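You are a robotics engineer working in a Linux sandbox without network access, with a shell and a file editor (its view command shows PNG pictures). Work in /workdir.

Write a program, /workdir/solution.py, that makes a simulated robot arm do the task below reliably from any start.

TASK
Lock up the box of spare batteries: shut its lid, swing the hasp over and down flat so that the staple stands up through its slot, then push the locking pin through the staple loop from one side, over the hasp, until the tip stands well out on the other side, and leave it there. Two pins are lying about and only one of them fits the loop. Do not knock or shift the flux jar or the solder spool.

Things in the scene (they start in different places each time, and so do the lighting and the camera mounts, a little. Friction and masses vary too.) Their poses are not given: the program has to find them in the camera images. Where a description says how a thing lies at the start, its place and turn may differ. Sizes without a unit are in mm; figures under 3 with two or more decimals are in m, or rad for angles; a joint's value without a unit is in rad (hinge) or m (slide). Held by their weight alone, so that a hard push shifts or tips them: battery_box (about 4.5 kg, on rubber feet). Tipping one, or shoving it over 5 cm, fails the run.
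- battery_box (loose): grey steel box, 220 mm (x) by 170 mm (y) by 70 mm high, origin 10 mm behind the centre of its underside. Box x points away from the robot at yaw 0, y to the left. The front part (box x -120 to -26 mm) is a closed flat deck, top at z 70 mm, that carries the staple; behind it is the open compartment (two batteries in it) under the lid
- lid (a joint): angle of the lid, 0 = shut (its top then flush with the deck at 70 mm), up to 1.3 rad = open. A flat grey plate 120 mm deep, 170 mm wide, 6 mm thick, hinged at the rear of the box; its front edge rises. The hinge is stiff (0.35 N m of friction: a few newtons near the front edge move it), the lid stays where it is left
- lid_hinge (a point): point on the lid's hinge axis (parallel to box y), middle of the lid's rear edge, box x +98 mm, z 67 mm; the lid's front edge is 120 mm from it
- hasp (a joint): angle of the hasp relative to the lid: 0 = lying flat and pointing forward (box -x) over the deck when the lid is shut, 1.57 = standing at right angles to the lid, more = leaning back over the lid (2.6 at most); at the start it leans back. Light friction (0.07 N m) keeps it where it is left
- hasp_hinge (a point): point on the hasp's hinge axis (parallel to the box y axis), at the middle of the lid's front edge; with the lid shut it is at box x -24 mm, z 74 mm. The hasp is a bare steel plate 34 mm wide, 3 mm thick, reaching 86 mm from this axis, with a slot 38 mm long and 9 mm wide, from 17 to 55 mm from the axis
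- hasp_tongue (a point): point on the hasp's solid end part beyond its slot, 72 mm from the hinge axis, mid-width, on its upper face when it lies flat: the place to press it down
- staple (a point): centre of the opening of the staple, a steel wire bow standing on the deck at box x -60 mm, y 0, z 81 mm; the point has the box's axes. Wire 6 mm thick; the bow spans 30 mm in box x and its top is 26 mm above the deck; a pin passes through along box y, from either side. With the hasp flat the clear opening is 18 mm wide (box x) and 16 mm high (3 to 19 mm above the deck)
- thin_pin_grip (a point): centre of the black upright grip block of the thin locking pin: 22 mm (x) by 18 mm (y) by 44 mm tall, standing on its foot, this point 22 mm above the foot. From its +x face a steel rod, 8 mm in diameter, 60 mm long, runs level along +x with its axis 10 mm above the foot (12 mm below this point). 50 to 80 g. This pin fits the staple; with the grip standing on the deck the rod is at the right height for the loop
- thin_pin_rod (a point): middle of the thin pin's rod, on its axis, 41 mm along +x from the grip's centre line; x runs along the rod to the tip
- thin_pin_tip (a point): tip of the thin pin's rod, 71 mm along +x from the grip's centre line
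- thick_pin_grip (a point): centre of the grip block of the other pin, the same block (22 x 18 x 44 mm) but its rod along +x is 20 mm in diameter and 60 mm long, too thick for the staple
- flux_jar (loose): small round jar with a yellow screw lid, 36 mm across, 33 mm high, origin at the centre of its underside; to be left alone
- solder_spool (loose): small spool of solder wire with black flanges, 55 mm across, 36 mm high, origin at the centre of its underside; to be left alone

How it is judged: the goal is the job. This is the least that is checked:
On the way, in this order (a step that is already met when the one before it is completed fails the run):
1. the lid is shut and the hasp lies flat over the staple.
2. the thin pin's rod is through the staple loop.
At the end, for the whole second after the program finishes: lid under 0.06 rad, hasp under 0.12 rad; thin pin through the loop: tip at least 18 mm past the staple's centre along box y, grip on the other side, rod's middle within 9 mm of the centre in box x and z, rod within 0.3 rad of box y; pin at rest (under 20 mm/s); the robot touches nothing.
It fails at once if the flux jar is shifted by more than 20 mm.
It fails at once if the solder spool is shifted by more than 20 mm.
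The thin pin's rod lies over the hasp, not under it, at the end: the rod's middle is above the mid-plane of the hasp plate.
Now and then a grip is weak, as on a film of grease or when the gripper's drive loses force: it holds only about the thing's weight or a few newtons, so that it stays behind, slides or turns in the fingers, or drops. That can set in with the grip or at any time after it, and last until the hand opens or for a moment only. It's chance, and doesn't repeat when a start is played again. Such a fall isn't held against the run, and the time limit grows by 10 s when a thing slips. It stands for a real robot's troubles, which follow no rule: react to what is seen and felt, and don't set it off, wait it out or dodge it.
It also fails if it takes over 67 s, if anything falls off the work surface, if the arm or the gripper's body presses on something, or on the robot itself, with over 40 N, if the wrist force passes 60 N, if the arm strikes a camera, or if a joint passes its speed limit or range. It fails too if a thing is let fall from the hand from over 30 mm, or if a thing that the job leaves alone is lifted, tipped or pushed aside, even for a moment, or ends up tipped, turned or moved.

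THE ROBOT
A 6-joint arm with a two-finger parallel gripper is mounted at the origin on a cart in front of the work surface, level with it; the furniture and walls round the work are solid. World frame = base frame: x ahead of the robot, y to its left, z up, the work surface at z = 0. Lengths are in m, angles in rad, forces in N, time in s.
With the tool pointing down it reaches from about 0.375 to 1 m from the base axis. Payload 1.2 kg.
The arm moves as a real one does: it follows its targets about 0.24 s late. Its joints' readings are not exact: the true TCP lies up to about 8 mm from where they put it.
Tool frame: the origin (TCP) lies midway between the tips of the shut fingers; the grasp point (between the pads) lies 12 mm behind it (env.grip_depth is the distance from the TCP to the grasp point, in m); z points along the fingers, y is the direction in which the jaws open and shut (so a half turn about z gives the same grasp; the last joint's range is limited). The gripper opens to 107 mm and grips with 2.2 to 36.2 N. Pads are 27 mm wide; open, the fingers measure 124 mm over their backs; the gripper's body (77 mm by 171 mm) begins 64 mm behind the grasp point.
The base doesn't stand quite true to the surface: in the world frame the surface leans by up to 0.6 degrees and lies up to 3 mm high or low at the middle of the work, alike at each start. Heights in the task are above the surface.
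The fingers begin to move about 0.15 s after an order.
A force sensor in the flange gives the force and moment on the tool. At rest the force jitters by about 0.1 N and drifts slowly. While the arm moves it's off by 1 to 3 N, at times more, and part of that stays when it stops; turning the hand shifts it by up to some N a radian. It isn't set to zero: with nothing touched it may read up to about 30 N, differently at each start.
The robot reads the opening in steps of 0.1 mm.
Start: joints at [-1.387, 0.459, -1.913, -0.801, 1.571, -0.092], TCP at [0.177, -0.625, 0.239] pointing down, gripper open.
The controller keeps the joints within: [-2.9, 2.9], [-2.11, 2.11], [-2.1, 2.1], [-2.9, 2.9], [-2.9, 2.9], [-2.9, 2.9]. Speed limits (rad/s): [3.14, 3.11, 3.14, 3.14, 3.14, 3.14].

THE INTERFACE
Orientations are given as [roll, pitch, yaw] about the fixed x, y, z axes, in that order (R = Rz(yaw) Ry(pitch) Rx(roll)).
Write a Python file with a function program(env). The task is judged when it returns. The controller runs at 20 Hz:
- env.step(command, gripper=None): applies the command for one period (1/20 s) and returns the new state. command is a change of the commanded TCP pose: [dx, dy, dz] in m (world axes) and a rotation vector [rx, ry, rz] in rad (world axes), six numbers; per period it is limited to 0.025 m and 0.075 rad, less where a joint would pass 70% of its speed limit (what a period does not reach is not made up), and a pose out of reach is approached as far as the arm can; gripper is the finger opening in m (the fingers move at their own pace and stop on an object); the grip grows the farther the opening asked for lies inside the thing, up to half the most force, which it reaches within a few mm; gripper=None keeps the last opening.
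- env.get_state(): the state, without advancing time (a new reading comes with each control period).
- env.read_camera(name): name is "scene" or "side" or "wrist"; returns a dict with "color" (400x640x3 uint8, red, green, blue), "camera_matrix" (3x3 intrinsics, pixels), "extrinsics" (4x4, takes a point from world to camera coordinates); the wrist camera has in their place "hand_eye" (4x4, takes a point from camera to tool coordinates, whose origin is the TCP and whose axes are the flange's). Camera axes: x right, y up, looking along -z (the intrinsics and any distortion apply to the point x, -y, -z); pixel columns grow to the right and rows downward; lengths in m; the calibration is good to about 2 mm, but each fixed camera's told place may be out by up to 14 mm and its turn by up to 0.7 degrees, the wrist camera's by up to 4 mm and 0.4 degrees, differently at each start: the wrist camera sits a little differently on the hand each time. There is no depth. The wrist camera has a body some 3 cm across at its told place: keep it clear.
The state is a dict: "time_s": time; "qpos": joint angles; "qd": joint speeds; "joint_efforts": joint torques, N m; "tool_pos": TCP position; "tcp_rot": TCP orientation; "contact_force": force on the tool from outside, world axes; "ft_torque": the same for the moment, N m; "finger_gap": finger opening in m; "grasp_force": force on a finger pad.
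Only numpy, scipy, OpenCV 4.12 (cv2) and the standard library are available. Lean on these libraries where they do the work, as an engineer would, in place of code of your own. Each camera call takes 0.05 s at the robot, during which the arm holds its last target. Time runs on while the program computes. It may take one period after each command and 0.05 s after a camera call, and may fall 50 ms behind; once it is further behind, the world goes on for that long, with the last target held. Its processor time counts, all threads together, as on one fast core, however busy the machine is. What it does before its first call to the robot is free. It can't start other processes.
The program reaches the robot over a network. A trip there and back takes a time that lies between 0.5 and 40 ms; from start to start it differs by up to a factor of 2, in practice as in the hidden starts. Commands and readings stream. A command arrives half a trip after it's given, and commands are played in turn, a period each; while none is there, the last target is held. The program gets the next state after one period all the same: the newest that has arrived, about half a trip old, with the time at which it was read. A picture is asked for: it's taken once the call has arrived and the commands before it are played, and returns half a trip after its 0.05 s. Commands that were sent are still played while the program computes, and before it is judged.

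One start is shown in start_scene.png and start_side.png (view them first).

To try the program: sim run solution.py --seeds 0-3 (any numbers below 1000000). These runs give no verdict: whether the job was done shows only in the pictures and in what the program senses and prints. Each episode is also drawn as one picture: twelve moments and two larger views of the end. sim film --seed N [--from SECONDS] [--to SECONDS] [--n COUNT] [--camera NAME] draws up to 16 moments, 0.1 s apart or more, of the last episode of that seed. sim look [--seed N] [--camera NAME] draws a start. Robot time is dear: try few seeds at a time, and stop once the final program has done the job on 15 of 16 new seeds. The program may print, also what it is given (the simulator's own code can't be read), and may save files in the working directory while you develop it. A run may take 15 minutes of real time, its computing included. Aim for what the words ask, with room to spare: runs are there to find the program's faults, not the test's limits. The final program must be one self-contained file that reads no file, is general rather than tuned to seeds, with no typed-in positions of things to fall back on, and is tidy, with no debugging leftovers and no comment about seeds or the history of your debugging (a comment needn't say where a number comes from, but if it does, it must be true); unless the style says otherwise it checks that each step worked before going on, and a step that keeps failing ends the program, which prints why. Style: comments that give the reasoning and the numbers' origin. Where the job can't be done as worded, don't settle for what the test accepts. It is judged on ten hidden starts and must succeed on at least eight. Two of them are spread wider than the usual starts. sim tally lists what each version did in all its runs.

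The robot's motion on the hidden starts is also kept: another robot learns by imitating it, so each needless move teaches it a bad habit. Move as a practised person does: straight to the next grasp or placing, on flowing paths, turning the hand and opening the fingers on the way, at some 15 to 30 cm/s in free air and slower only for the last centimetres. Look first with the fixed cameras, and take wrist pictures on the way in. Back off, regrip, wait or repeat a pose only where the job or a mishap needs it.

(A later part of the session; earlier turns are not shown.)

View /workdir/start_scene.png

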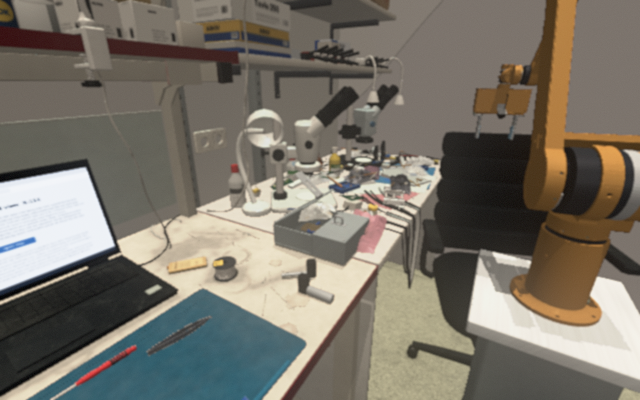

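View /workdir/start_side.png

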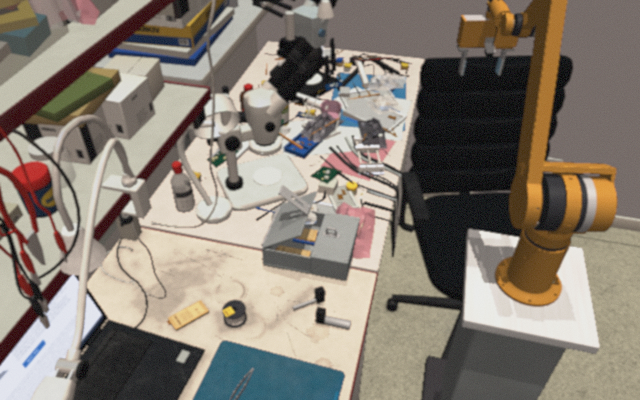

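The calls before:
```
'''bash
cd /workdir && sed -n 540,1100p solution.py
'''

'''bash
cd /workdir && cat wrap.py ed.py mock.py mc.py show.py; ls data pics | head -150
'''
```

```text
    for spot in spots[peaks][np.argsort(-darkness[peaks])[:3]]:
        poses = turned(frame(p=spot), headings)
        thin, thick = (np.array([pin_scores(view, poses, shifts, 0.6, r) for view in views]) for r in (THIN, THICK))
        k = thin.max(2).mean(0).argmax()
        pose = frame(p=shifts[thin[:, k].argmax(1)].mean(0)) @ poses[k]
        fits.append((pose, thin.max(2).mean(0).max(), thick.max(2).mean(0).max()))
    pairs = [(a[1] + b[2], a[0]) for a in fits for b in fits if a is not b]
    return max(pairs, key=lambda pair: pair[0])[1]


def find_fallen_pin(view, box):
    """The thin pin in a wrist picture, standing or on its side, on the bench or on the box; or None."""
    # How much darker than its surroundings each patch of about a grip's size is, thin lines removed.
    grey = np.where(view.free > 0, view.grey, np.median(view.grey))
    grey = cv2.GaussianBlur(cv2.dilate(grey, np.ones((9, 9), np.uint8)), (0, 0), 5)
    darkness = cv2.GaussianBlur(cv2.morphologyEx(grey, cv2.MORPH_BLACKHAT, np.ones((71, 71), np.uint8)), (0, 0), 6)
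    peaks = np.argwhere((darkness == cv2.dilate(darkness, np.ones((31, 31), np.uint8))) & (darkness > 0.15))
    best_pose, best_score = None, 1.0  # clutter scores up to about 0.9, the pin 1.2 or more
    for pixel in peaks[np.argsort(-darkness[tuple(peaks.T)])][:8, ::-1]:
        x, y, _ = apply(np.linalg.inv(planar(*box)), view.on_level(pixel, box[2] + DECK + 0.01))
        for floor in (0, DECK) if abs(x + 0.01) < 0.11 and abs(y) < 0.09 else (0,):
            if not 0.35 < view.on_level(pixel, box[2] + floor + 0.015)[0] < 0.76:  # off the bench or too far
                continue
            for roll in (0, -np.pi / 2, np.pi / 2):
                rest = frame(rot("x", roll), view.on_level(pixel, box[2] + floor + BLOCK_HALF[1 if roll else 2]))
                pin, _ = best_pin(view, turned(rest, span(np.pi, 0.1)), level_shifts(0.012, 0.003), 2.5)
                pin, score = best_pin(view, turned(pin, span(0.06, 0.02)), level_shifts(0.003, 0.001), 1.0)
                if score > best_score and is_thin(view, pin):
                    best_pose, best_score = pin, score
        if best_score > 1.45:
            break
    return best_pose


# ----------------------------------------------------------------------------------------- the job

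# tool: the hand's pose in the pin's frame; roll: 0 for a standing pin, else which side it lies on;
# side: the sign of box y from which it goes in; width: of the grip between the jaws.
Grasp = namedtuple("Grasp", "tool roll side width")

# Box y of the grip's centre. At the mouth the foot is half on the deck and the tip 11 mm short of
# the wire. At home the tip stands 35 mm out, and a finger still fits between grip and staple.
MOUTH, HOME = 0.085, 0.036
SQUEEZE = 0.010  # far enough inside the grip for full force; fingers that get there hold nothing


class Job:
    def __init__(self, env):
        self.env = env
        self.survey()
        self.arm = Arm(env)

    @property
    def box_pose(self):
        return planar(*self.box)

    def in_box(self, point):
        return apply(np.linalg.inv(self.box_pose), point)

    def survey(self):
        views = [View(self.env.read_camera(name)) for name in ("side", "scene")]
        places = find_box(views)
        self.box = np.mean(places, 0)
        # The box serves as a landmark: make both cameras agree on it, and keep the pin relative to it.
        for view, place in zip(views, places):
            view.place(self.box_pose @ np.linalg.inv(planar(*place)) @ view.pose)
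        self.far_views = [(view, self.box) for view in views]
        self.lid = self.best_angle(self.far_views, LID_EDGES, lid_frame, np.arange(0.1, 1.35, 0.03))
        self.pin_in_box = np.linalg.inv(self.box_pose) @ find_thin_pin(views)

    @staticmethod
    def best_angle(views, edges, frame_at, angles):
        frames = [frame_at(angle) for angle in angles]
        return angles[sum(angle_scores(view, box, edges, frames) for view, box in views).argmax()]

    # ---- lid and hasp

    def close_box(self):
        self.travel()
        for _ in range(3):
            try:
                self.arm.finish_task()
                self.shut_lid()
                self.swing_hasp()
                return
            except Mishap as mishap:
                print("closing the box:", mishap)
                self.look_at_box_again()
        raise Failed("the lid and hasp would not shut")

    def travel(self):
        """One sweep from the start to above the lid, 35 mm over the highest the hasp can stand."""
        arm = self.arm
        heading = arm.state["tcp_rot"][2]
        x = min(apply(lid_frame(self.lid + 0.25), (-0.1, 0, 0.012))[0], 0.04)
        knots = np.array([arm.lead[:3, 3], PAST_MICROSCOPE, apply(self.box_pose, (x, 0.045, 0.25))])
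        lengths = np.r_[0, np.cumsum(np.linalg.norm(np.diff(knots, axis=0), axis=1))]
        path, turn = CubicSpline(lengths / lengths[-1], knots, bc_type="natural"), self.box[3] - heading
        arm.task = self.see_open_box()
        for u in np.linspace(0, 1, 41)[1:]:
            arm.move(reaching(path(u), heading + u * turn, 0.3 * ease((u - 0.8) / 0.2), 0.45 * u * u),
                     0.29 if u < 0.8 else 0.21)

    def see_open_box(self):
        while self.in_box(self.arm.state["tool_pos"])[1] < -0.07:
            yield
        view = self.arm.look()
        self.arm.jaw = 0.0
        yield
        edges = np.vstack([DECK_EDGES, moved(lid_frame(self.lid), LID_EDGES)[::2]])
        box, score = yield from refine_box(view, edges, self.box, 0.032, 0.008)
        self.hasp = 2.3
        if score < 0.3:
            raise Mishap("the wrist camera does not show the box where it should be")
        self.box = box
        yield
        views = self.far_views + [(view, box)] * 2  # the near picture counts double
        self.lid = self.best_angle(views, LID_EDGES, lid_frame, self.lid + span(0.08, 0.02))
        self.hasp = self.best_angle(views, HASP_EDGES, lambda a: hasp_frame(self.lid, a), np.arange(1.5, 2.62, 0.05))

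    def look_at_box_again(self):
        arm = self.arm
        arm.task = None
        x, y, _ = self.in_box(arm.lead[:3, 3])
        arm.move(self.at_box((x, y, 0.25)), 0.15)
        arm.jaw = OPEN
        arm.move(self.at_box((0, -0.03, 0.26)))
        arm.arrive(0.003)
        view = arm.look()
        arm.jaw = 0.0
        self.box, _ = self.work_out(refine_box(view, DECK_EDGES, self.box, 0.04, 0.008))
        views = [(view, self.box)]
        self.lid = self.best_angle(views, LID_EDGES, lid_frame, np.arange(0, 1.32, 0.03))
        self.hasp = self.best_angle(views, HASP_EDGES, lambda a: hasp_frame(self.lid, a), np.arange(0, 2.62, 0.05))
        arm.move(self.at_box((0.02, 0.055, 0.25), 0.3), 0.15)

    @staticmethod
    def work_out(stages):
        """Run a generator to its end without moving, and give its result."""
        try:
            while True:
                next(stages)
        except StopIteration as end:
            return end.value

    def at_box(self, point, side=0.0):
        return reaching(apply(self.box_pose, point), self.box[3], side)

    def on_lid(self, angle):
        """Shut fingers on the lid, 20 mm from its front edge, leaning sideways to pass the hasp."""
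        spot, normal = apply(lid_frame(angle), (-0.1, 0.06, 0.003)), lid_frame(angle)[:3, 2]
        R = self.at_box(spot + 0.009 * normal, 0.45)[:3, :2]
        corner = np.abs(self.box_pose[:3, :3] @ normal @ R) @ [PAD, FINGER]
        return self.at_box(spot + corner * normal, 0.45)

    def shut_lid(self):
        arm = self.arm
        arm.tare()
        arm.move(self.on_lid(self.lid + 0.25), 0.18, arm.bumped)
        for angle in np.linspace(self.lid + 0.25, 0.08, 12):
            arm.move(self.on_lid(angle), np.interp(angle, [0.1, 0.4], [0.05, 0.15]), arm.bumped)
        contact = arm.press(self.on_lid(-0.14), 0.02, 5)
        # A picture gives the height to about 8 mm.
        if contact is None or abs(contact[2, 3] - self.on_lid(0)[2, 3]) > 0.011:
            raise Mishap("the lid did not stop level with the deck")
        self.box = self.box + [0, 0, contact[2, 3] - self.on_lid(0)[2, 3], 0]
        self.lid = 0.0

    def on_hasp(self, angle, y=0.0, side=0.0):
        """Fingers behind the hasp. While it leans back on them they push its lip, 28 mm above their
        tips; after that the tips push the plate, and end on both sides of the staple."""
        radius = 0.045 + (HASP_REACH - 0.028 - 0.045) * ease(angle / 1.5)
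        finger = np.pi / 2
        for _ in range(3):  # the place and the lean depend on each other
            face = min(angle, finger)
            point = (apply(hasp_frame(0, angle), (-radius - 0.028, y, HASP_TOP - 0.074))
                     + rot("y", face) @ (0.028, 0, PAD * abs(np.cos(finger - face))))
            finger = np.arccos(self.box_pose[:3, 0] @ self.at_box(point)[:3, 2])
        return self.at_box(point, side)

    def swing_hasp(self):
        arm = self.arm
        start = min(self.hasp + 0.3, 2.75)  # the angle is seen to about 0.15 rad
        arm.move(raised(arm.lead, 0.012), 0.15)
        arm.jaw = 0.026  # both fingers on the 34 mm plate, and 10 mm to spare on each side of the wire
        self.pin = self.box_pose @ self.pin_in_box
        arm.task = self.choose_grasp()
        arm.move(self.on_hasp(start, 0.06, 0.35), 0.18, arm.bumped)
        arm.move(self.on_hasp(start), 0.16, arm.bumped)
        for angle in np.linspace(start, 0.1, 20):
            arm.move(self.on_hasp(angle), np.interp(angle, [0.1, 0.7], [0.05, 0.17]), arm.bumped)
        flat = self.on_hasp(0)
        contact = arm.press(raised(flat, -0.008), 0.018, 4)
        if contact is None or abs(contact[2, 3] - flat[2, 3]) > 0.005:
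            raise Mishap("the hasp did not stop level with the deck")
        arm.finish_task()
        arm.move(raised(arm.lead, 0.04), 0.16)
        if not self.hasp_is_flat(arm.look()):
            raise Mishap("the hasp is still up")

    def hasp_is_flat(self, view):
        angles = np.arange(0, 2.62, 0.1)
        scores = angle_scores(view, self.box, HASP_EDGES, [hasp_frame(0, a) for a in angles])
        return scores[angles > 0.25].max() < max(scores[0] + 0.15, 0.35)

    # ---- the pin

    def seat(self, y, z, grasp=None):
        """The hand's pose that has the rod in line with the loop, the grip y from it and z over the deck."""
        grasp = grasp or self.grasp
        R = rot("x", grasp.roll)
        rest = frame(R, (0, -ROD_Z * R[1, 2], BLOCK_HALF[1 if grasp.roll else 2]))
        return self.box_pose @ planar(STAPLE_X, grasp.side * y, DECK + z, -grasp.side * np.pi / 2) @ rest @ grasp.tool

    @staticmethod
    def carry_height(grasp):
        """Over the deck; from the far side the pin must pass the staple too, which is 26 mm high."""
        return 0.025 if grasp.side > 0 else 0.04

    def strain(self, T):
        """By how much a folded pose passes the joint limits or comes too near things, and its joint 6."""
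        q, (x, y, z) = joints(T, True)
        limits = max(0, ELBOW - q[2]) + max(0, q[3] - 2.82) + max(0, abs(q[5]) - 2.8)
        furniture = x - np.interp(y, ROOM_Y, ROOM_X) + np.clip(z - 0.35, 0, 0.05) * (y > 0.05)  # the shelf
        palm = self.in_box(apply(T, PALM))
        over_box = (np.abs(palm[:, :2] + [0.01, 0]) < [0.12, 0.095]).all(1)
        over_staple = (np.abs(palm[:, :2] - [STAPLE_X, 0]) < [0.035, 0.025]).all(1)
        low = (0.055 + 0.025 * over_box + 0.026 * over_staple - palm[:, 2]).max()  # 10 mm over what is there
        return limits + 4 * (max(0, furniture) + max(0, low)), q[5]

    def hover_height(self):
        return 0.06 if self.in_box(self.pin[:3, 3])[2] > DECK / 2 else 0.09

    def threaded_from(self, pin):
        """The side from which the pin is already in the loop, or 0, and how far its tip stands out."""
        grip, tip = self.in_box(apply(pin, [(0, 0, ROD_Z), (TIP_X, 0, ROD_Z)]))
        side = np.sign(grip[1])
        if abs(grip[1] - tip[1]) < TIP_X * np.cos(0.3) or side * tip[1] > 0.004:
            return 0, 0.0
        x, _, z = grip + (tip - grip) * grip[1] / (grip[1] - tip[1])
        return (side, -side * tip[1]) if abs(x - STAPLE_X) < 0.008 and abs(z - 0.081) < 0.009 else (0, 0.0)

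    def choose_grasp(self):
        """The least lean and turning that suit both the pick and the push. A generator.

        Jaws along the rod are best: the pads hold the rod level and push it without friction. With the
        jaws across it, the rod should point to the camera's side, to be seen.
        """
        roll = np.round(np.arctan2(self.pin[2, 1], self.pin[2, 2]) / (np.pi / 2)) * np.pi / 2
        threaded, _ = self.threaded_from(self.pin)
        now = joints(self.arm.lead, True)[0][5] if self.arm.folded else 1.0  # folding turns joint 6 this way
        options = []
        for quarter, penalty in ((-1, 0), (1, 0), (0, 1.0), (2, 3.0)):
            along_rod = quarter % 2
            for lean in span(0.6, 0.1):
                if roll:  # fingertips 3 mm off the ground, and beside the rod
                    tcp = (0, -0.01 * np.sign(roll) * along_rod, 0.003 + PAD * abs(np.sin(lean)) - BLOCK_HALF[1])
                    tool = frame(rot("x", -roll)) @ hand(tcp, quarter * np.pi / 2, lean)
                else:  # fingertips 11 mm above the rod
                    tool = hand((0, 0, 0.012), quarter * np.pi / 2, lean) @ frame(p=(0, 0, 0.009))
                width = 2 * BLOCK_HALF[0 if along_rod else 2 if roll else 1]
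                for side in (threaded,) if threaded else (1, -1):
                    grasp = Grasp(tool, roll, side, width)
                    cost = penalty + 2 * abs(lean) + 0.7 * (side < 0) + 2 * (bool(roll) and along_rod)
                    if options and cost > min(option[0] for option in options):
                        continue
                    pick, over = self.pin @ tool, self.seat(MOUTH, self.carry_height(grasp), grasp)
                    lifted = raised(pick, over[2, 3] - pick[2, 3])
                    carry = [stepped(lifted, u * difference(lifted, over)) for u in (0, 0.33, 0.67, 1)]
                    poses = [pick, raised(pick, self.hover_height()), *carry, self.seat(HOME, 0, grasp)]
                    strain, q6 = np.array([self.strain(T) for T in poses]).T
                    turns = np.abs([q6[0] - q6[-1], q6[0] - now])
                    wraps = turns[0] > 3 or (self.arm.folded and turns[1] > 3)  # past joint 6's end stop
                    options.append((cost + turns @ [0.7, 0.2] + 50 * (strain.max() + wraps), strain.max() + wraps, grasp))
            yield
        _, strain, self.grasp = min(options, key=lambda option: option[0])
        if strain > 0.08:  # 20 mm: more than the margins allowed for
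            raise Failed("the pin lies where the hand can't take it safely")

    def lock(self):
        for _ in range(5):
            try:
                self.pick()
                self.insert()
                return
            except Mishap as mishap:
                print("placing the pin:", mishap)
            if self.arm.state["time_s"] > 60:
                break
            self.find_pin_again()
        raise Failed("the pin would not go through the staple")

    def see_pin(self):
        arm = self.arm
        while not arm.folded or np.linalg.norm(
                difference(arm.pose, self.pin @ self.grasp.tool) * [1, 1, 0, 0.15, 0.15, 0.15]) > 0.03:
            yield
        view = arm.look()
        yield
        pin, score = yield from refine_pin(view, self.pin, 0.024, 0.012)
        if score < 0.9 or not is_thin(view, pin):
            raise Mishap("the thin pin is not where it was seen")
        self.pin = pin

    def pick(self):
        arm = self.arm

        def above(dz):
            return lambda: raised(self.pin @ self.grasp.tool, dz)

        arm.jaw, arm.task = self.grasp.width + 0.022, self.see_pin()
        if arm.folded:
            arm.move(raised(above(0)(), max(self.hover_height(), 0.115 - above(0)()[2, 3])))
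        else:
            arm.fold_wrist(above(self.hover_height())())
        arm.move(above(0.032), 0.12)
        arm.finish_task()
        arm.move(above(0.028), 0.1)
        arm.tare()
        if self.grasp.roll:  # the fingertips may meet the ground
            arm.move(above(0.008), 0.06, arm.bumped)
            arm.press(above(0), 0.018, 4)
        else:
            arm.move(above(0), 0.09, arm.bumped)
        arm.arrive(0.005)
        arm.jaw, self.picked_at = SQUEEZE, arm.lead
        arm.wait(lambda: arm.state["grasp_force"] > 8, 0.6)
        if abs(arm.state["finger_gap"] - self.grasp.width) > 0.003:
            raise Mishap("the fingers did not close on the grip")

    def empty(self):
        return self.arm.state["finger_gap"] < SQUEEZE + 0.002

    def check_held(self):
        if self.empty():
            raise Mishap("the pin slipped out")

    def holding(self):
        """Guards a move with the pin."""
        self.check_held()
        self.arm.bumped()

    def see_held(self, view):
        """Correct the grasp from a picture. The pads leave the pin free only to slide on them and to turn
        about the jaws' axis; the small shift along that axis is the camera's own error."""
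        pin, axes = view.tool @ np.linalg.inv(self.grasp.tool), view.tool[:3, :3]
        fine = grid(span(0.001, 0.0005), span(0.001, 0.0005), [0]) @ axes.T
        shifts = grid(span(0.012, 0.0015), span(0.0045, 0.0015), [0]) @ axes.T
        steady, score = best_pin(view, best_pin(view, pin[None], shifts, 1.5)[0][None], fine, 1.0)
        yield
        poses = np.vstack([turned(along_sight(view, pin, -dz), span(0.75, 0.15), axes[:, 1]) for dz in (0, 0.008, 0.016)])
        slid, _ = best_pin(view, poses, grid(span(0.015, 0.002), span(0.003, 0.003), [0]) @ axes.T, 1.5)
        yield
        poses = np.vstack([turned(along_sight(view, slid, dz), span(0.09, 0.03), axes[:, 1]) for dz in span(0.004, 0.002)])
        slid, slid_score = best_pin(view, poses, 2 * fine, 1.0)
        pin, score = (slid, slid_score) if slid_score > score + 0.15 else (steady, score)
        grasp = self.grasp._replace(tool=np.linalg.inv(pin) @ view.tool)
        if score < 0.3 or self.strain(self.seat(HOME, 0, grasp))[0] > 0.08:
            raise Mishap("the pin has turned in the fingers")
        self.grasp = grasp

    def see_shut_box(self, view, reach):
        box, score = yield from refine_box(view, SHUT_EDGES, self.box, reach, reach / 2)
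        if score < 0.2:
            raise Mishap("the wrist camera does not show the staple")
        self.box = box

    def watch_carry(self):
        arm = self.arm
        while arm.state["tool_pos"][2] < self.picked_at[2, 3] + 0.015:
            yield
        view = arm.look()
        yield
        yield from self.see_held(view)
        while np.linalg.norm(difference(arm.pose, self.seat(MOUTH, 0)) * [1, 1, 0, 0.15, 0.15, 0.15]) > 0.04:
            yield
        view = arm.look()
        yield
        yield from self.see_shut_box(view, 0.02)  # the joints' errors differ in the folded posture
        yield from self.see_held(view)

    def carry(self):
        arm = self.arm
        height = self.carry_height(self.grasp)
        arm.task = self.watch_carry()
        arm.tare()
        arm.move(raised(arm.lead, max(0.03, self.seat(MOUTH, height)[2, 3] - arm.lead[2, 3])), 0.18, self.holding)
        arm.move(lambda: self.seat(MOUTH + 0.004, height), 0.22, self.holding)
        arm.move(lambda: self.seat(MOUTH + 0.004, 0.014), 0.05, self.holding)
        arm.wait(lambda: self.holding() or arm.task is None, 2.0)
        arm.finish_task()
        arm.move(self.seat(MOUTH, 0.006), 0.05, self.holding)

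    def line_up(self):
        """Stand the pin on the deck, which sets the rod's height, and see rod and staple in one picture,
        so that the camera's errors cancel."""
        arm = self.arm
        arm.tare()
        # If nothing is felt, a weak grip has let the deck push the pin up: it stands there all the same.
        arm.press(self.seat(MOUTH, -0.008), 0.014, 2)
        view = arm.look()
        self.check_held()
        pin = view.tool @ np.linalg.inv(self.grasp.tool)
        pin = along_sight(view, pin, self.seat(MOUTH, 0)[2, 3] - view.tool[2, 3])
        self.grasp = self.grasp._replace(tool=np.linalg.inv(pin) @ view.tool)
        height = self.box[2]
        arm.tick()
        self.work_out(self.see_shut_box(view, 0.004))
        self.box[2] = height
        arm.tick()
        self.work_out(self.see_held(view))

    def push(self):
        """Slide the pin home, its foot just off the deck; slowly until the tip is in the loop."""
        arm = self.arm
        home = HOME + 0.004 * bool(self.grasp.roll)  # low fingers need room beside the hasp
        inward = -self.grasp.side * self.box_pose[:3, 1]

        def blocked():
            self.check_held()
            return -arm.force @ inward > 4

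        def stopped():
            return blocked() or np.linalg.norm(difference(arm.pose, arm.lead)[:3]) < 0.003

        reached = abs(self.in_box((arm.lead @ np.linalg.inv(self.grasp.tool))[:3, 3])[1])
        legs = [leg for leg in ((MOUTH - 0.004, 0.03), (0.06, 0.028), (home, 0.06)) if leg[0] < reached]
        if not any(arm.move(self.seat(y, 0.0015), speed, blocked) for y, speed in legs):
            arm.wait(stopped, 1.0)
        if blocked():
            arm.halt(-0.003 * inward)
            return False
        return True

    def insert(self):
        arm = self.arm
        if not self.threaded_from(self.pin)[0]:
            self.carry()
            self.line_up()
        for _ in range(2):
            if self.push():
                break
            print("placing the pin: the rod met the staple")
            arm.move(self.seat(MOUTH, 0.003), 0.06, self.holding)
            self.line_up()
        else:
            raise Mishap("the rod does not find the loop")
        self.pin = arm.lead @ np.linalg.inv(self.grasp.tool)
        self.let_go(0.007)
        self.check_locked()

    def let_go(self, room):
        arm = self.arm
        arm.jaw = arm.state["finger_gap"] + room
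        arm.wait(lambda: arm.state["finger_gap"] > arm.jaw - 0.002, 0.6)
        arm.move(raised(arm.lead, 0.05), 0.15)

    def check_locked(self):
        self.arm.arrive(0.008)
        view = self.arm.look()
        self.work_out(self.see_shut_box(view, 0.004))
        pin, score = self.work_out(refine_pin(view, self.pin, 0.012, 0.004))
        side, tip_out = self.threaded_from(pin)
        if score < 0.7 or not side or tip_out < 0.025:
            raise Mishap("the pin does not stand well through the loop")
        if not self.hasp_is_flat(view):
            raise Failed("the pin is in, but the hasp is not under it")
        print(f"locked: the tip stands {1000 * tip_out:.0f} mm past the staple")

    def find_pin_again(self):
        """Put down what is still held, then look: first from here, then over the bench and the box."""
        arm = self.arm
        arm.task = None
        if arm.jaw == SQUEEZE and not self.empty() and self.put_down():
            return
        arm.move(raised(arm.lead, max(0, 0.125 - arm.lead[2, 3])), 0.18)
        arm.jaw = OPEN
        for y in (None, self.box[1] + 0.17, self.box[1], self.box[1] + 0.28):
            if y is not None:  # near the bench's edge, where the folded wrist is clear of the furniture
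                arm.move(hand((0.46, y, 0.17), np.pi, -0.2))
            arm.arrive(0.003)
            arm.wait(lambda: arm.state["finger_gap"] > OPEN - 0.005, 0.8)
            pin = find_fallen_pin(arm.look(), self.box)
            if pin is not None:
                self.pin = pin
                self.work_out(self.choose_grasp())
                return
        raise Failed("the thin pin is not to be seen, standing or on its side, on the bench or the box")

    def put_down(self):
        """Take a badly held pin back to where it came from, a place known to be free. True if it got there."""
        arm = self.arm
        pin = arm.pose @ np.linalg.inv(self.grasp.tool)
        if np.linalg.norm(difference(arm.pose, self.picked_at)[:3]) < 0.005 or self.threaded_from(pin)[0]:
            self.let_go(0.007)
            return False
        way = [raised(self.picked_at, 0.03)]
        if np.hypot(*difference(arm.lead, self.picked_at)[:2]) > 0.02:
            top = self.seat(MOUTH, self.carry_height(self.grasp) + 0.012)[2, 3]
            way = [raised(T, top - T[2, 3]) for T in (arm.lead, self.picked_at)] + way
        if any(arm.move(T, 0.18, self.empty) for T in way):
            return False
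        arm.wait(lambda: arm.pose[2, 3] < arm.lead[2, 3] + 0.01, 1.0)
        arm.press(self.picked_at, 0.02, 2)
        self.let_go(0.02)
        self.work_out(self.choose_grasp())
        return True


def program(env):
    try:
        job = Job(env)
        job.close_box()
        job.lock()
    except (Failed, Mishap) as reason:
        print("stopped:", reason)
```

```text

_program = program
def program(env):
    import pickle, time, traceback, inspect
    np.set_printoptions(suppress=True, precision=4, linewidth=170)
    class L:
        grip_depth = env.grip_depth
        log, pics, marks = [], [], []
        def get_state(s): return env.get_state()
        def step(s, d, g=None):
            st = env.step(d, g); s.log.append((np.array(d), g, st)); return st
        def read_camera(s, n):
            a = env.get_state(); c = env.read_camera(n); s.pics.append((n, a, env.get_state(), c)); return c
    l = L(); G = globals(); jobs = []
    def now(): return l.log[-1][2]['time_s'] if l.log else 0
    def short(r):
        if isinstance(r, tuple): return ' '.join(short(x) for x in r)
        if isinstance(r, np.ndarray) and r.shape == (4, 4): return str(np.r_[r[:3, 3], Rotation.from_matrix(r[:3, :3]).as_euler('xyz')].round(3))
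        return str(np.round(np.asarray(r, float), 4)) if r is not None else ''
    def snap(name):
        j = jobs[0] if jobs else None
        if j: l.marks.append((name, now(), len(l.pics), {k: (tuple(v) if k == 'grasp' else np.copy(v)) for k, v in vars(j).items() if k in ('box', 'lid', 'hasp', 'pin', 'grasp')}))
    def patch(owner, name, extra=None):
        f = G[name] if owner is None else getattr(owner, name)
        def done(a, r):
            if owner is Job and not jobs: jobs.append(a[0])
            snap(name); print('%5.2f' % now(), name, short(r), extra(a[0]) if extra else '')
        if inspect.isgeneratorfunction(f):
            def w(*a):
                r = yield from f(*a); done(a, r); return r
        else:
            def w(*a):
                r = f(*a); done(a, r); return r
        if owner is None: G[name] = w
        else: setattr(owner, name, w)
    for n in ('refine_box', 'refine_pin', 'find_fallen_pin'): patch(None, n)
    patch(Job, 'survey', lambda j: (j.box, j.lid, short(j.box_pose @ j.pin_in_box)))
    patch(Job, 'see_open_box', lambda j: 'lid %.2f hasp %.2f' % (j.lid, j.hasp))
    patch(Job, 'shut_lid', lambda j: j.box[2].round(4))
    patch(Job, 'swing_hasp', lambda j: ''); patch(Job, 'see_pin'); patch(Job, 'pick', lambda j: (j.arm.state['finger_gap'], j.arm.state['grasp_force']))
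    for n in ('choose_grasp', 'see_held'): patch(Job, n, lambda j: (short(j.grasp.tool), j.grasp.side))
    patch(Job, 'line_up'); patch(Job, 'push'); patch(Job, 'check_locked')
    if 'HOOK' in G: HOOK(G, l, jobs)
    try:
        _program(l)
    except BaseException:
        print(traceback.format_exc())
    name = 'data/run_%d.pkl' % (time.time() * 1000)
    pickle.dump(dict(log=l.log, pics=l.pics, marks=l.marks), open(name, 'wb')); print(name)
class Ed:
    def __init__(s,f='solution.py'): s.f=f;s.s=open(f).read()
    def rep(s,a,b):
        assert s.s.count(a)==1,(s.s.count(a),a)
        s.s=s.s.replace(a,b)
    def between(s,a,b,new):
        assert s.s.count(a)==1,(s.s.count(a),a)
        i=s.s.index(a);j=s.s.index(b,i);s.s=s.s[:i]+new+s.s[j:]
    def save(s): open(s.f,'w').write(s.s)
import sys,io,contextlib
from solution import *
def arm_points(T,fold):
    q,_=joints(T,fold);R1=rot('z',q[0]);S=np.array([0,0,SHOULDER]);E=S+R1@rot('y',q[1])@[0,0,UPPER];J=E+R1@rot('y',q[1]-q[2])@[0,0,FORE];L=R1[:,1];W=T[:3,3]-TOOL*T[:3,2]
    sph=[(J+L*a,.045) for a in(0,.03,.06)]+[(J+(E-J)*a,.03) for a in np.linspace(0,1,12)]+[(W+(J+L*.06-W)*a,.035) for a in(0,.5)]+[(W-T[:3,2]*.03,.03),(apply(T,[.078,.023,-.158]),.017)]
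    body=apply(T,grid(np.linspace(-.0385,.0385,3),np.linspace(-.0855,.0855,9),[-.076,-.11,-.15]))
    return q,np.r_[[s[0] for s in sph],body],np.r_[[s[1] for s in sph],np.zeros(len(body))]
def seg(P,a,b,r):
    a,b=np.array(a),np.array(b);u=np.clip((P-a)@(b-a)/((b-a)@(b-a)),0,1);return np.linalg.norm(P-a-u[:,None]*(b-a),axis=1)-r
def cub(P,lo,hi):
    d=np.maximum(np.array(lo)-P,P-np.array(hi));return np.linalg.norm(np.maximum(d,0),axis=1)+np.minimum(d.max(1),0)
def clear(T,fold,B,lid,hasp):
    q,P,r=arm_points(T,fold);o={}
    o['cord1']=np.minimum(seg(P,(.79,.05,.15),(.772,.03,.45),.006),seg(P,(.772,.03,.45),(.75,.04,.62),.006))-r
    o['cord2']=np.minimum(seg(P,(.81,.35,.1),(.805,.36,.3),.004),seg(P,(.805,.36,.3),(.74,.44,.42),.004))-r
    o['shelf']=np.minimum(cub(P,(.715,.11,.465),(1,1,.5)),cub(P,(.75,.11,.42),(1,1,.5)))-r
    o['micro']=np.minimum(seg(P,(.70,-.19,.15),(.70,-.19,.28),.05),seg(P,(.68,-.22,.3),(.615,-.29,.38),.035))-r
    o['lamp']=seg(P,(.80,-.085,.28),(.80,-.085,.3),.055)-r
    o['box']=cub(apply(np.linalg.inv(B),P),(-.12,-.085,0),(.1,.085,.07))-r
    o['low']=P[:,2]-r-.044
    H=apply(np.linalg.inv(T)@B,np.r_[apply(hasp_frame(lid,hasp),grid(np.linspace(-.09,0,6),[-.017,.017],[0])),apply(lid_frame(lid),grid([-.12,-.06,0],np.linspace(-.085,.085,9),[.003])),[[-.048,0,.096],[-.072,0,.096]]])
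    o['hasp']=np.minimum(cub(H,(-.0385,-.0855,-.15),(.0385,.0855,-.076)),np.linalg.norm(H-[.078,.023,-.158],axis=1)-.017)
    o={k:v.min() for k,v in o.items()};o['q3']=(q[2]+2.1);o['q4']=2.9-abs(q[3]);o['q6']=2.9-abs(q[5]);return q,o
class Env:
    def __init__(s): s.T=frame(rot('xyz',[np.pi,0,-1.295]),(.177,-.625,.239));s.x=s.y=s.T;s.t=0;s.q=[];s.g=.107;s.phase='';s.w=0
    def get_state(s): return dict(time_s=s.t,tool_pos=s.y[:3,3],tcp_rot=Rotation.from_matrix(s.y[:3,:3]).as_euler('xyz'),contact_force=np.zeros(3),finger_gap=max(s.g,s.w),grasp_force=18*(s.g<.015))
    def step(s,d,g):
        s.x=stepped(s.x,.3*difference(s.x,s.T));s.y=stepped(s.y,.55*difference(s.y,s.x));s.T=stepped(s.T,d);s.t+=.05;s.q.append((s.T,s.y,s.phase));s.g=g or 0;return s.get_state()
def one(seed,verbose=False):
    rg=np.random.default_rng(seed);e=Env()
    class J(Job):
        def survey(s):
            s.box=np.array([rg.uniform(.5,.64),rg.uniform(-.04,.15),0,rg.uniform(-.3,.3)]);s.lid=rg.uniform(.4,1);s.hasp=rg.uniform(1.75,2.4)
            while 1:
                p=planar(rg.uniform(.39,.69),rg.uniform(.13,.35),.022,rg.uniform(-np.pi,np.pi));s.pin_in_box=np.linalg.inv(s.box_pose)@p
                if min(s.pin_in_box[1,3],apply(s.pin_in_box,[.071,0,0])[1])>.12 and np.hypot(p[0,3]-.7,p[1,3]-.27)>.07 and np.hypot(*p[:2,3])<.72:break
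        def see_open_box(s): yield
        def see_pin(s): yield
        def watch_carry(s): yield
        def see_held(s,v): yield
        def see_shut_box(s,v,r): yield
        def hasp_is_flat(s,v): return True
        def check_locked(s): s.arm.arrive(.008)
        def line_up(s): s.arm.move(s.seat(MOUTH,0),.015)
        def holding(s): e.w=s.grasp.width
        def pick(s): e.w=s.grasp.width;Job.pick(s)
    Arm.look=lambda s:None
    def press(s,goal,speed,force):
        g=stepped(s.lead,.37*difference(s.lead,goal));s.move(g,speed);s.wait(lambda:False,.3);return g
    Arm.press=press
    j=J(e);lid,hasp=j.lid,j.hasp;info='%.2f %.2f'%(lid,hasp);times=[]
    try:
        for ph in('travel','shut_lid','swing_hasp','pick','insert'): e.phase=ph;getattr(j,ph)();times.append(round(e.t,1))
    except Exception as x: print(seed,repr(x),j.box.round(2),j.pin[:2,3].round(2),np.arctan2(j.pin[1,0],j.pin[0,0]));return
    worst={};prev=np.array([-1.387,.459,-1.913,-.801,1.571,-.092])
    for T,y,ph in e.q:
        fold=min((0,1),key=lambda f:np.abs(joints(T,f)[0]-prev).sum());qc=joints(T,fold)[0];sp=np.abs(qc-prev).max()*20;prev=qc
        l=apply(np.linalg.inv(j.box_pose),y[:3,3])
        if ph=='shut_lid': lid=np.clip(np.arctan2(l[2]-.067,.098-l[0])-.12,0,lid)
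        if ph=='swing_hasp':
            lid=0
            if abs(l[1])<.02: hasp=np.clip(np.arctan2(l[2]-.074,-.024-l[0])-.2,0,hasp)
        if ph in('pick','insert'): lid=hasp=0
        _,o=clear(T,fold,j.box_pose,lid,hasp);o['hasp']=clear(y,fold,j.box_pose,lid,hasp)[1]['hasp'];o['speed']=2.19-sp
        if verbose: print(ph,T[:3,3].round(3),qc.round(2),round(sp,2))
        for k,v in o.items():
            if v<worst.get(k,(9,))[0]:worst[k]=(v,ph)
    P=j.box_pose@j.pin_in_box;E=Rotation.from_matrix(j.grasp.tool[:3,:3]).as_euler('xyz')
    print(seed,j.box.round(2),info,P[:2,3].round(2),'%.1f'%np.arctan2(P[1,0],P[0,0]),'k %d lean %.1f side %d'%(round(E[2]/1.57),E[1],j.grasp.side),times,{k:(round(float(v),3),p[:5]) for k,(v,p) in worst.items() if v<.015})
if __name__=='__main__':
    if len(sys.argv)==2: one(int(sys.argv[1]),True)
    else:
        from multiprocessing import Pool
        Pool(4).map(one,range(int(sys.argv[1]),int(sys.argv[2])))
from solution import *
import sys
from multiprocessing import Pool
def one(seed):
    rg=np.random.default_rng(seed);j=Job.__new__(Job);j.arm=type('A',(),dict(folded=False))()
    j.box=np.array([rg.uniform(.515,.63),rg.uniform(-.03,.135),0,rg.uniform(-.25,.25)])
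    sp=np.array([rg.uniform(.67,.73),rg.uniform(.17,.3)])
    while 1:
        p=planar(rg.uniform(.40,.70),rg.uniform(.13,.35),.022,rg.uniform(-np.pi,np.pi));pts=apply(p,[[0,0,0],[.035,0,0],[.071,0,0]]);b=j.in_box(pts)
        if b[:,1].min()>.12 and np.linalg.norm(pts[:,:2]-sp,axis=1).min()>.06 and np.hypot(*p[:2,3])<.73:break
    j.pin=p
    try: j.work_out(j.choose_grasp());ok=1
    except Failed: ok=0
    g=j.grasp;E=Rotation.from_matrix(g.tool[:3,:3]).as_euler('xyz')
    s=[j.strain(T)[0] for T in(p@g.tool,raised(p@g.tool,.09),j.seat(MOUTH,.03),j.seat(HOME,0))]
    return ok,round(E[2]/1.57),round(E[1],1),g.side,*p[:2,3],np.arctan2(p[1,0],p[0,0]),b[0,1],*s
if __name__=='__main__':
    R=np.array(Pool(4).map(one,range(500)));np.set_printoptions(suppress=True,precision=3,linewidth=150)
    print('ok',R[:,0].mean(),'k',np.unique(R[:,1],return_counts=True),'lean',np.unique(abs(R[:,2]),return_counts=True),'far side',(R[:,3]<0).mean())
    print(R[R[:,8:].max(1)>.03])
import pickle,glob,sys,cv2,numpy as np
from solution import *
np.set_printoptions(suppress=True,linewidth=200,precision=4)
def load(f): return pickle.load(open(f,'rb'))
def view(d,i):
    n,a,b,c=d['pics'][i]
    if n!='wrist': v=View(c)
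    else:
        sh=.055/max(b['time_s']-a['time_s'],.05);v=View(c,stepped(tool_pose(b),sh*difference(tool_pose(b),tool_pose(a))),a['finger_gap'])
    v.color=c['color'];v.t=a['time_s'];return v
def dots(im,v,P,col,f):
    for p in v.project(P): cv2.circle(im,tuple(((p+.5)*f*16).astype(int)),14,col,-1,cv2.LINE_AA,4)
def pindots(im,v,T,f,col=(0,0,255)):
    P,_,_,sh=pin_outline(apply(np.linalg.inv(T),v.eye)[None,None],THIN);dots(im,v,apply(T,P[0][sh[0]]),col,f)
def base(v,f=1.5):
    im=cv2.resize((255*(v.color[...,::-1]/255)**.8).astype('u1'),None,fx=f,fy=f,interpolation=cv2.INTER_CUBIC);cv2.putText(im,'%.2f'%v.t,(5,20),0,.7,(0,0,255),2);return im
def overlay(d,i,f=1.5):
    v=view(d,i);im=base(v,f);ms=[m for m in d['marks'] if m[2]==i+1]
    names=[m[0] for m in ms]
    for m in ms:
        if m[0]=='see_open_box':
            s=m[3];B=planar(*s['box']);dots(im,v,apply(B,np.r_[DECK_EDGES,moved(lid_frame(s['lid']),LID_EDGES),moved(hasp_frame(s['lid'],s['hasp']),HASP_EDGES)][:,:3]),(0,255,0),f)
        if m[0]=='see_held':
            pindots(im,v,v.tool@np.linalg.inv(m[3]['grasp'][0]),f)
        if m[0] in('see_held','swing_hasp','check_locked'): dots(im,v,apply(planar(*m[3]['box']),SHUT_EDGES[:,:3]),(0,255,0),f)
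        if m[0] in('see_pin','check_locked'): pindots(im,v,m[3]['pin'],f)
    return im
def mont(ims,n,name='t.png'):
    ims=list(ims)
    while len(ims)%n: ims.append(ims[0]*0)
    cv2.imwrite(name,np.vstack([np.hstack(ims[i:i+n]) for i in range(0,len(ims),n)]))
def trace(d,t0,t1,k=1):
    T=tool_pose(d['pics'][1][2])
    for i,(dd,g,s) in enumerate(d['log']):
        T=stepped(T,dd)
        if t0<s['time_s']<t1 and i%k==0: print('%.2f'%s['time_s'],(T[:3,3]*1e3).round(1),(s['tool_pos']*1e3).round(1),s['contact_force'].round(1),round(s['finger_gap']*1e3,1),round(s['grasp_force'],1))
data:
flip_1799217691344.pkl
fly_1799217389228.pkl
fly_1799217389231.pkl
fly_1799217389520.pkl
fly_1799217392843.pkl
run_1799219083771.pkl
run_1799219561841.pkl
run_1799219595759.pkl
run_1799219598507.pkl
run_1799219667591.pkl
run_1799219916139.pkl
run_1799219917487.pkl
run_1799219917964.pkl
run_1799219925619.pkl
run_1799220018132.pkl
run_1799220031146.pkl
run_1799220107194.pkl
run_1799220125685.pkl
run_1799220128273.pkl
run_1799220167024.pkl
run_1799220207569.pkl
run_1799220213328.pkl
run_1799220215402.pkl
run_1799220217090.pkl
run_1799220225938.pkl
run_1799220301582.pkl
start_1799217216396.pkl
start_1799217216854.pkl
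start_1799217241730.pkl
start_1799217243670.pkl
start_1799217244336.pkl
start_1799217244588.pkl
start_1799217247492.pkl
start_1799217250849.pkl
start_1799217251397.pkl
start_1799217252239.pkl
start_1799217253753.pkl
start_1799217254947.pkl

pics:
film_16_0.png
film_16_1.png
film_16_2.png
film_16_3.png
film_17_0.png
film_18_0.png
film_19_0.png
film_23_1.png
film_23_2.png
film_23_3.png
film_23_4.png
film_27_1.png
film_27_2.png
film_27_3.png
film_27_4.png
film_29_1.png
film_29_2.png
film_39_10.png
film_39_11.png
film_39_12.png
film_39_3.png
film_39_4.png
film_39_5.png
film_39_6.png
film_39_7.png
film_39_8.png
film_39_9.png
look_1.png
part_0_0.png
```

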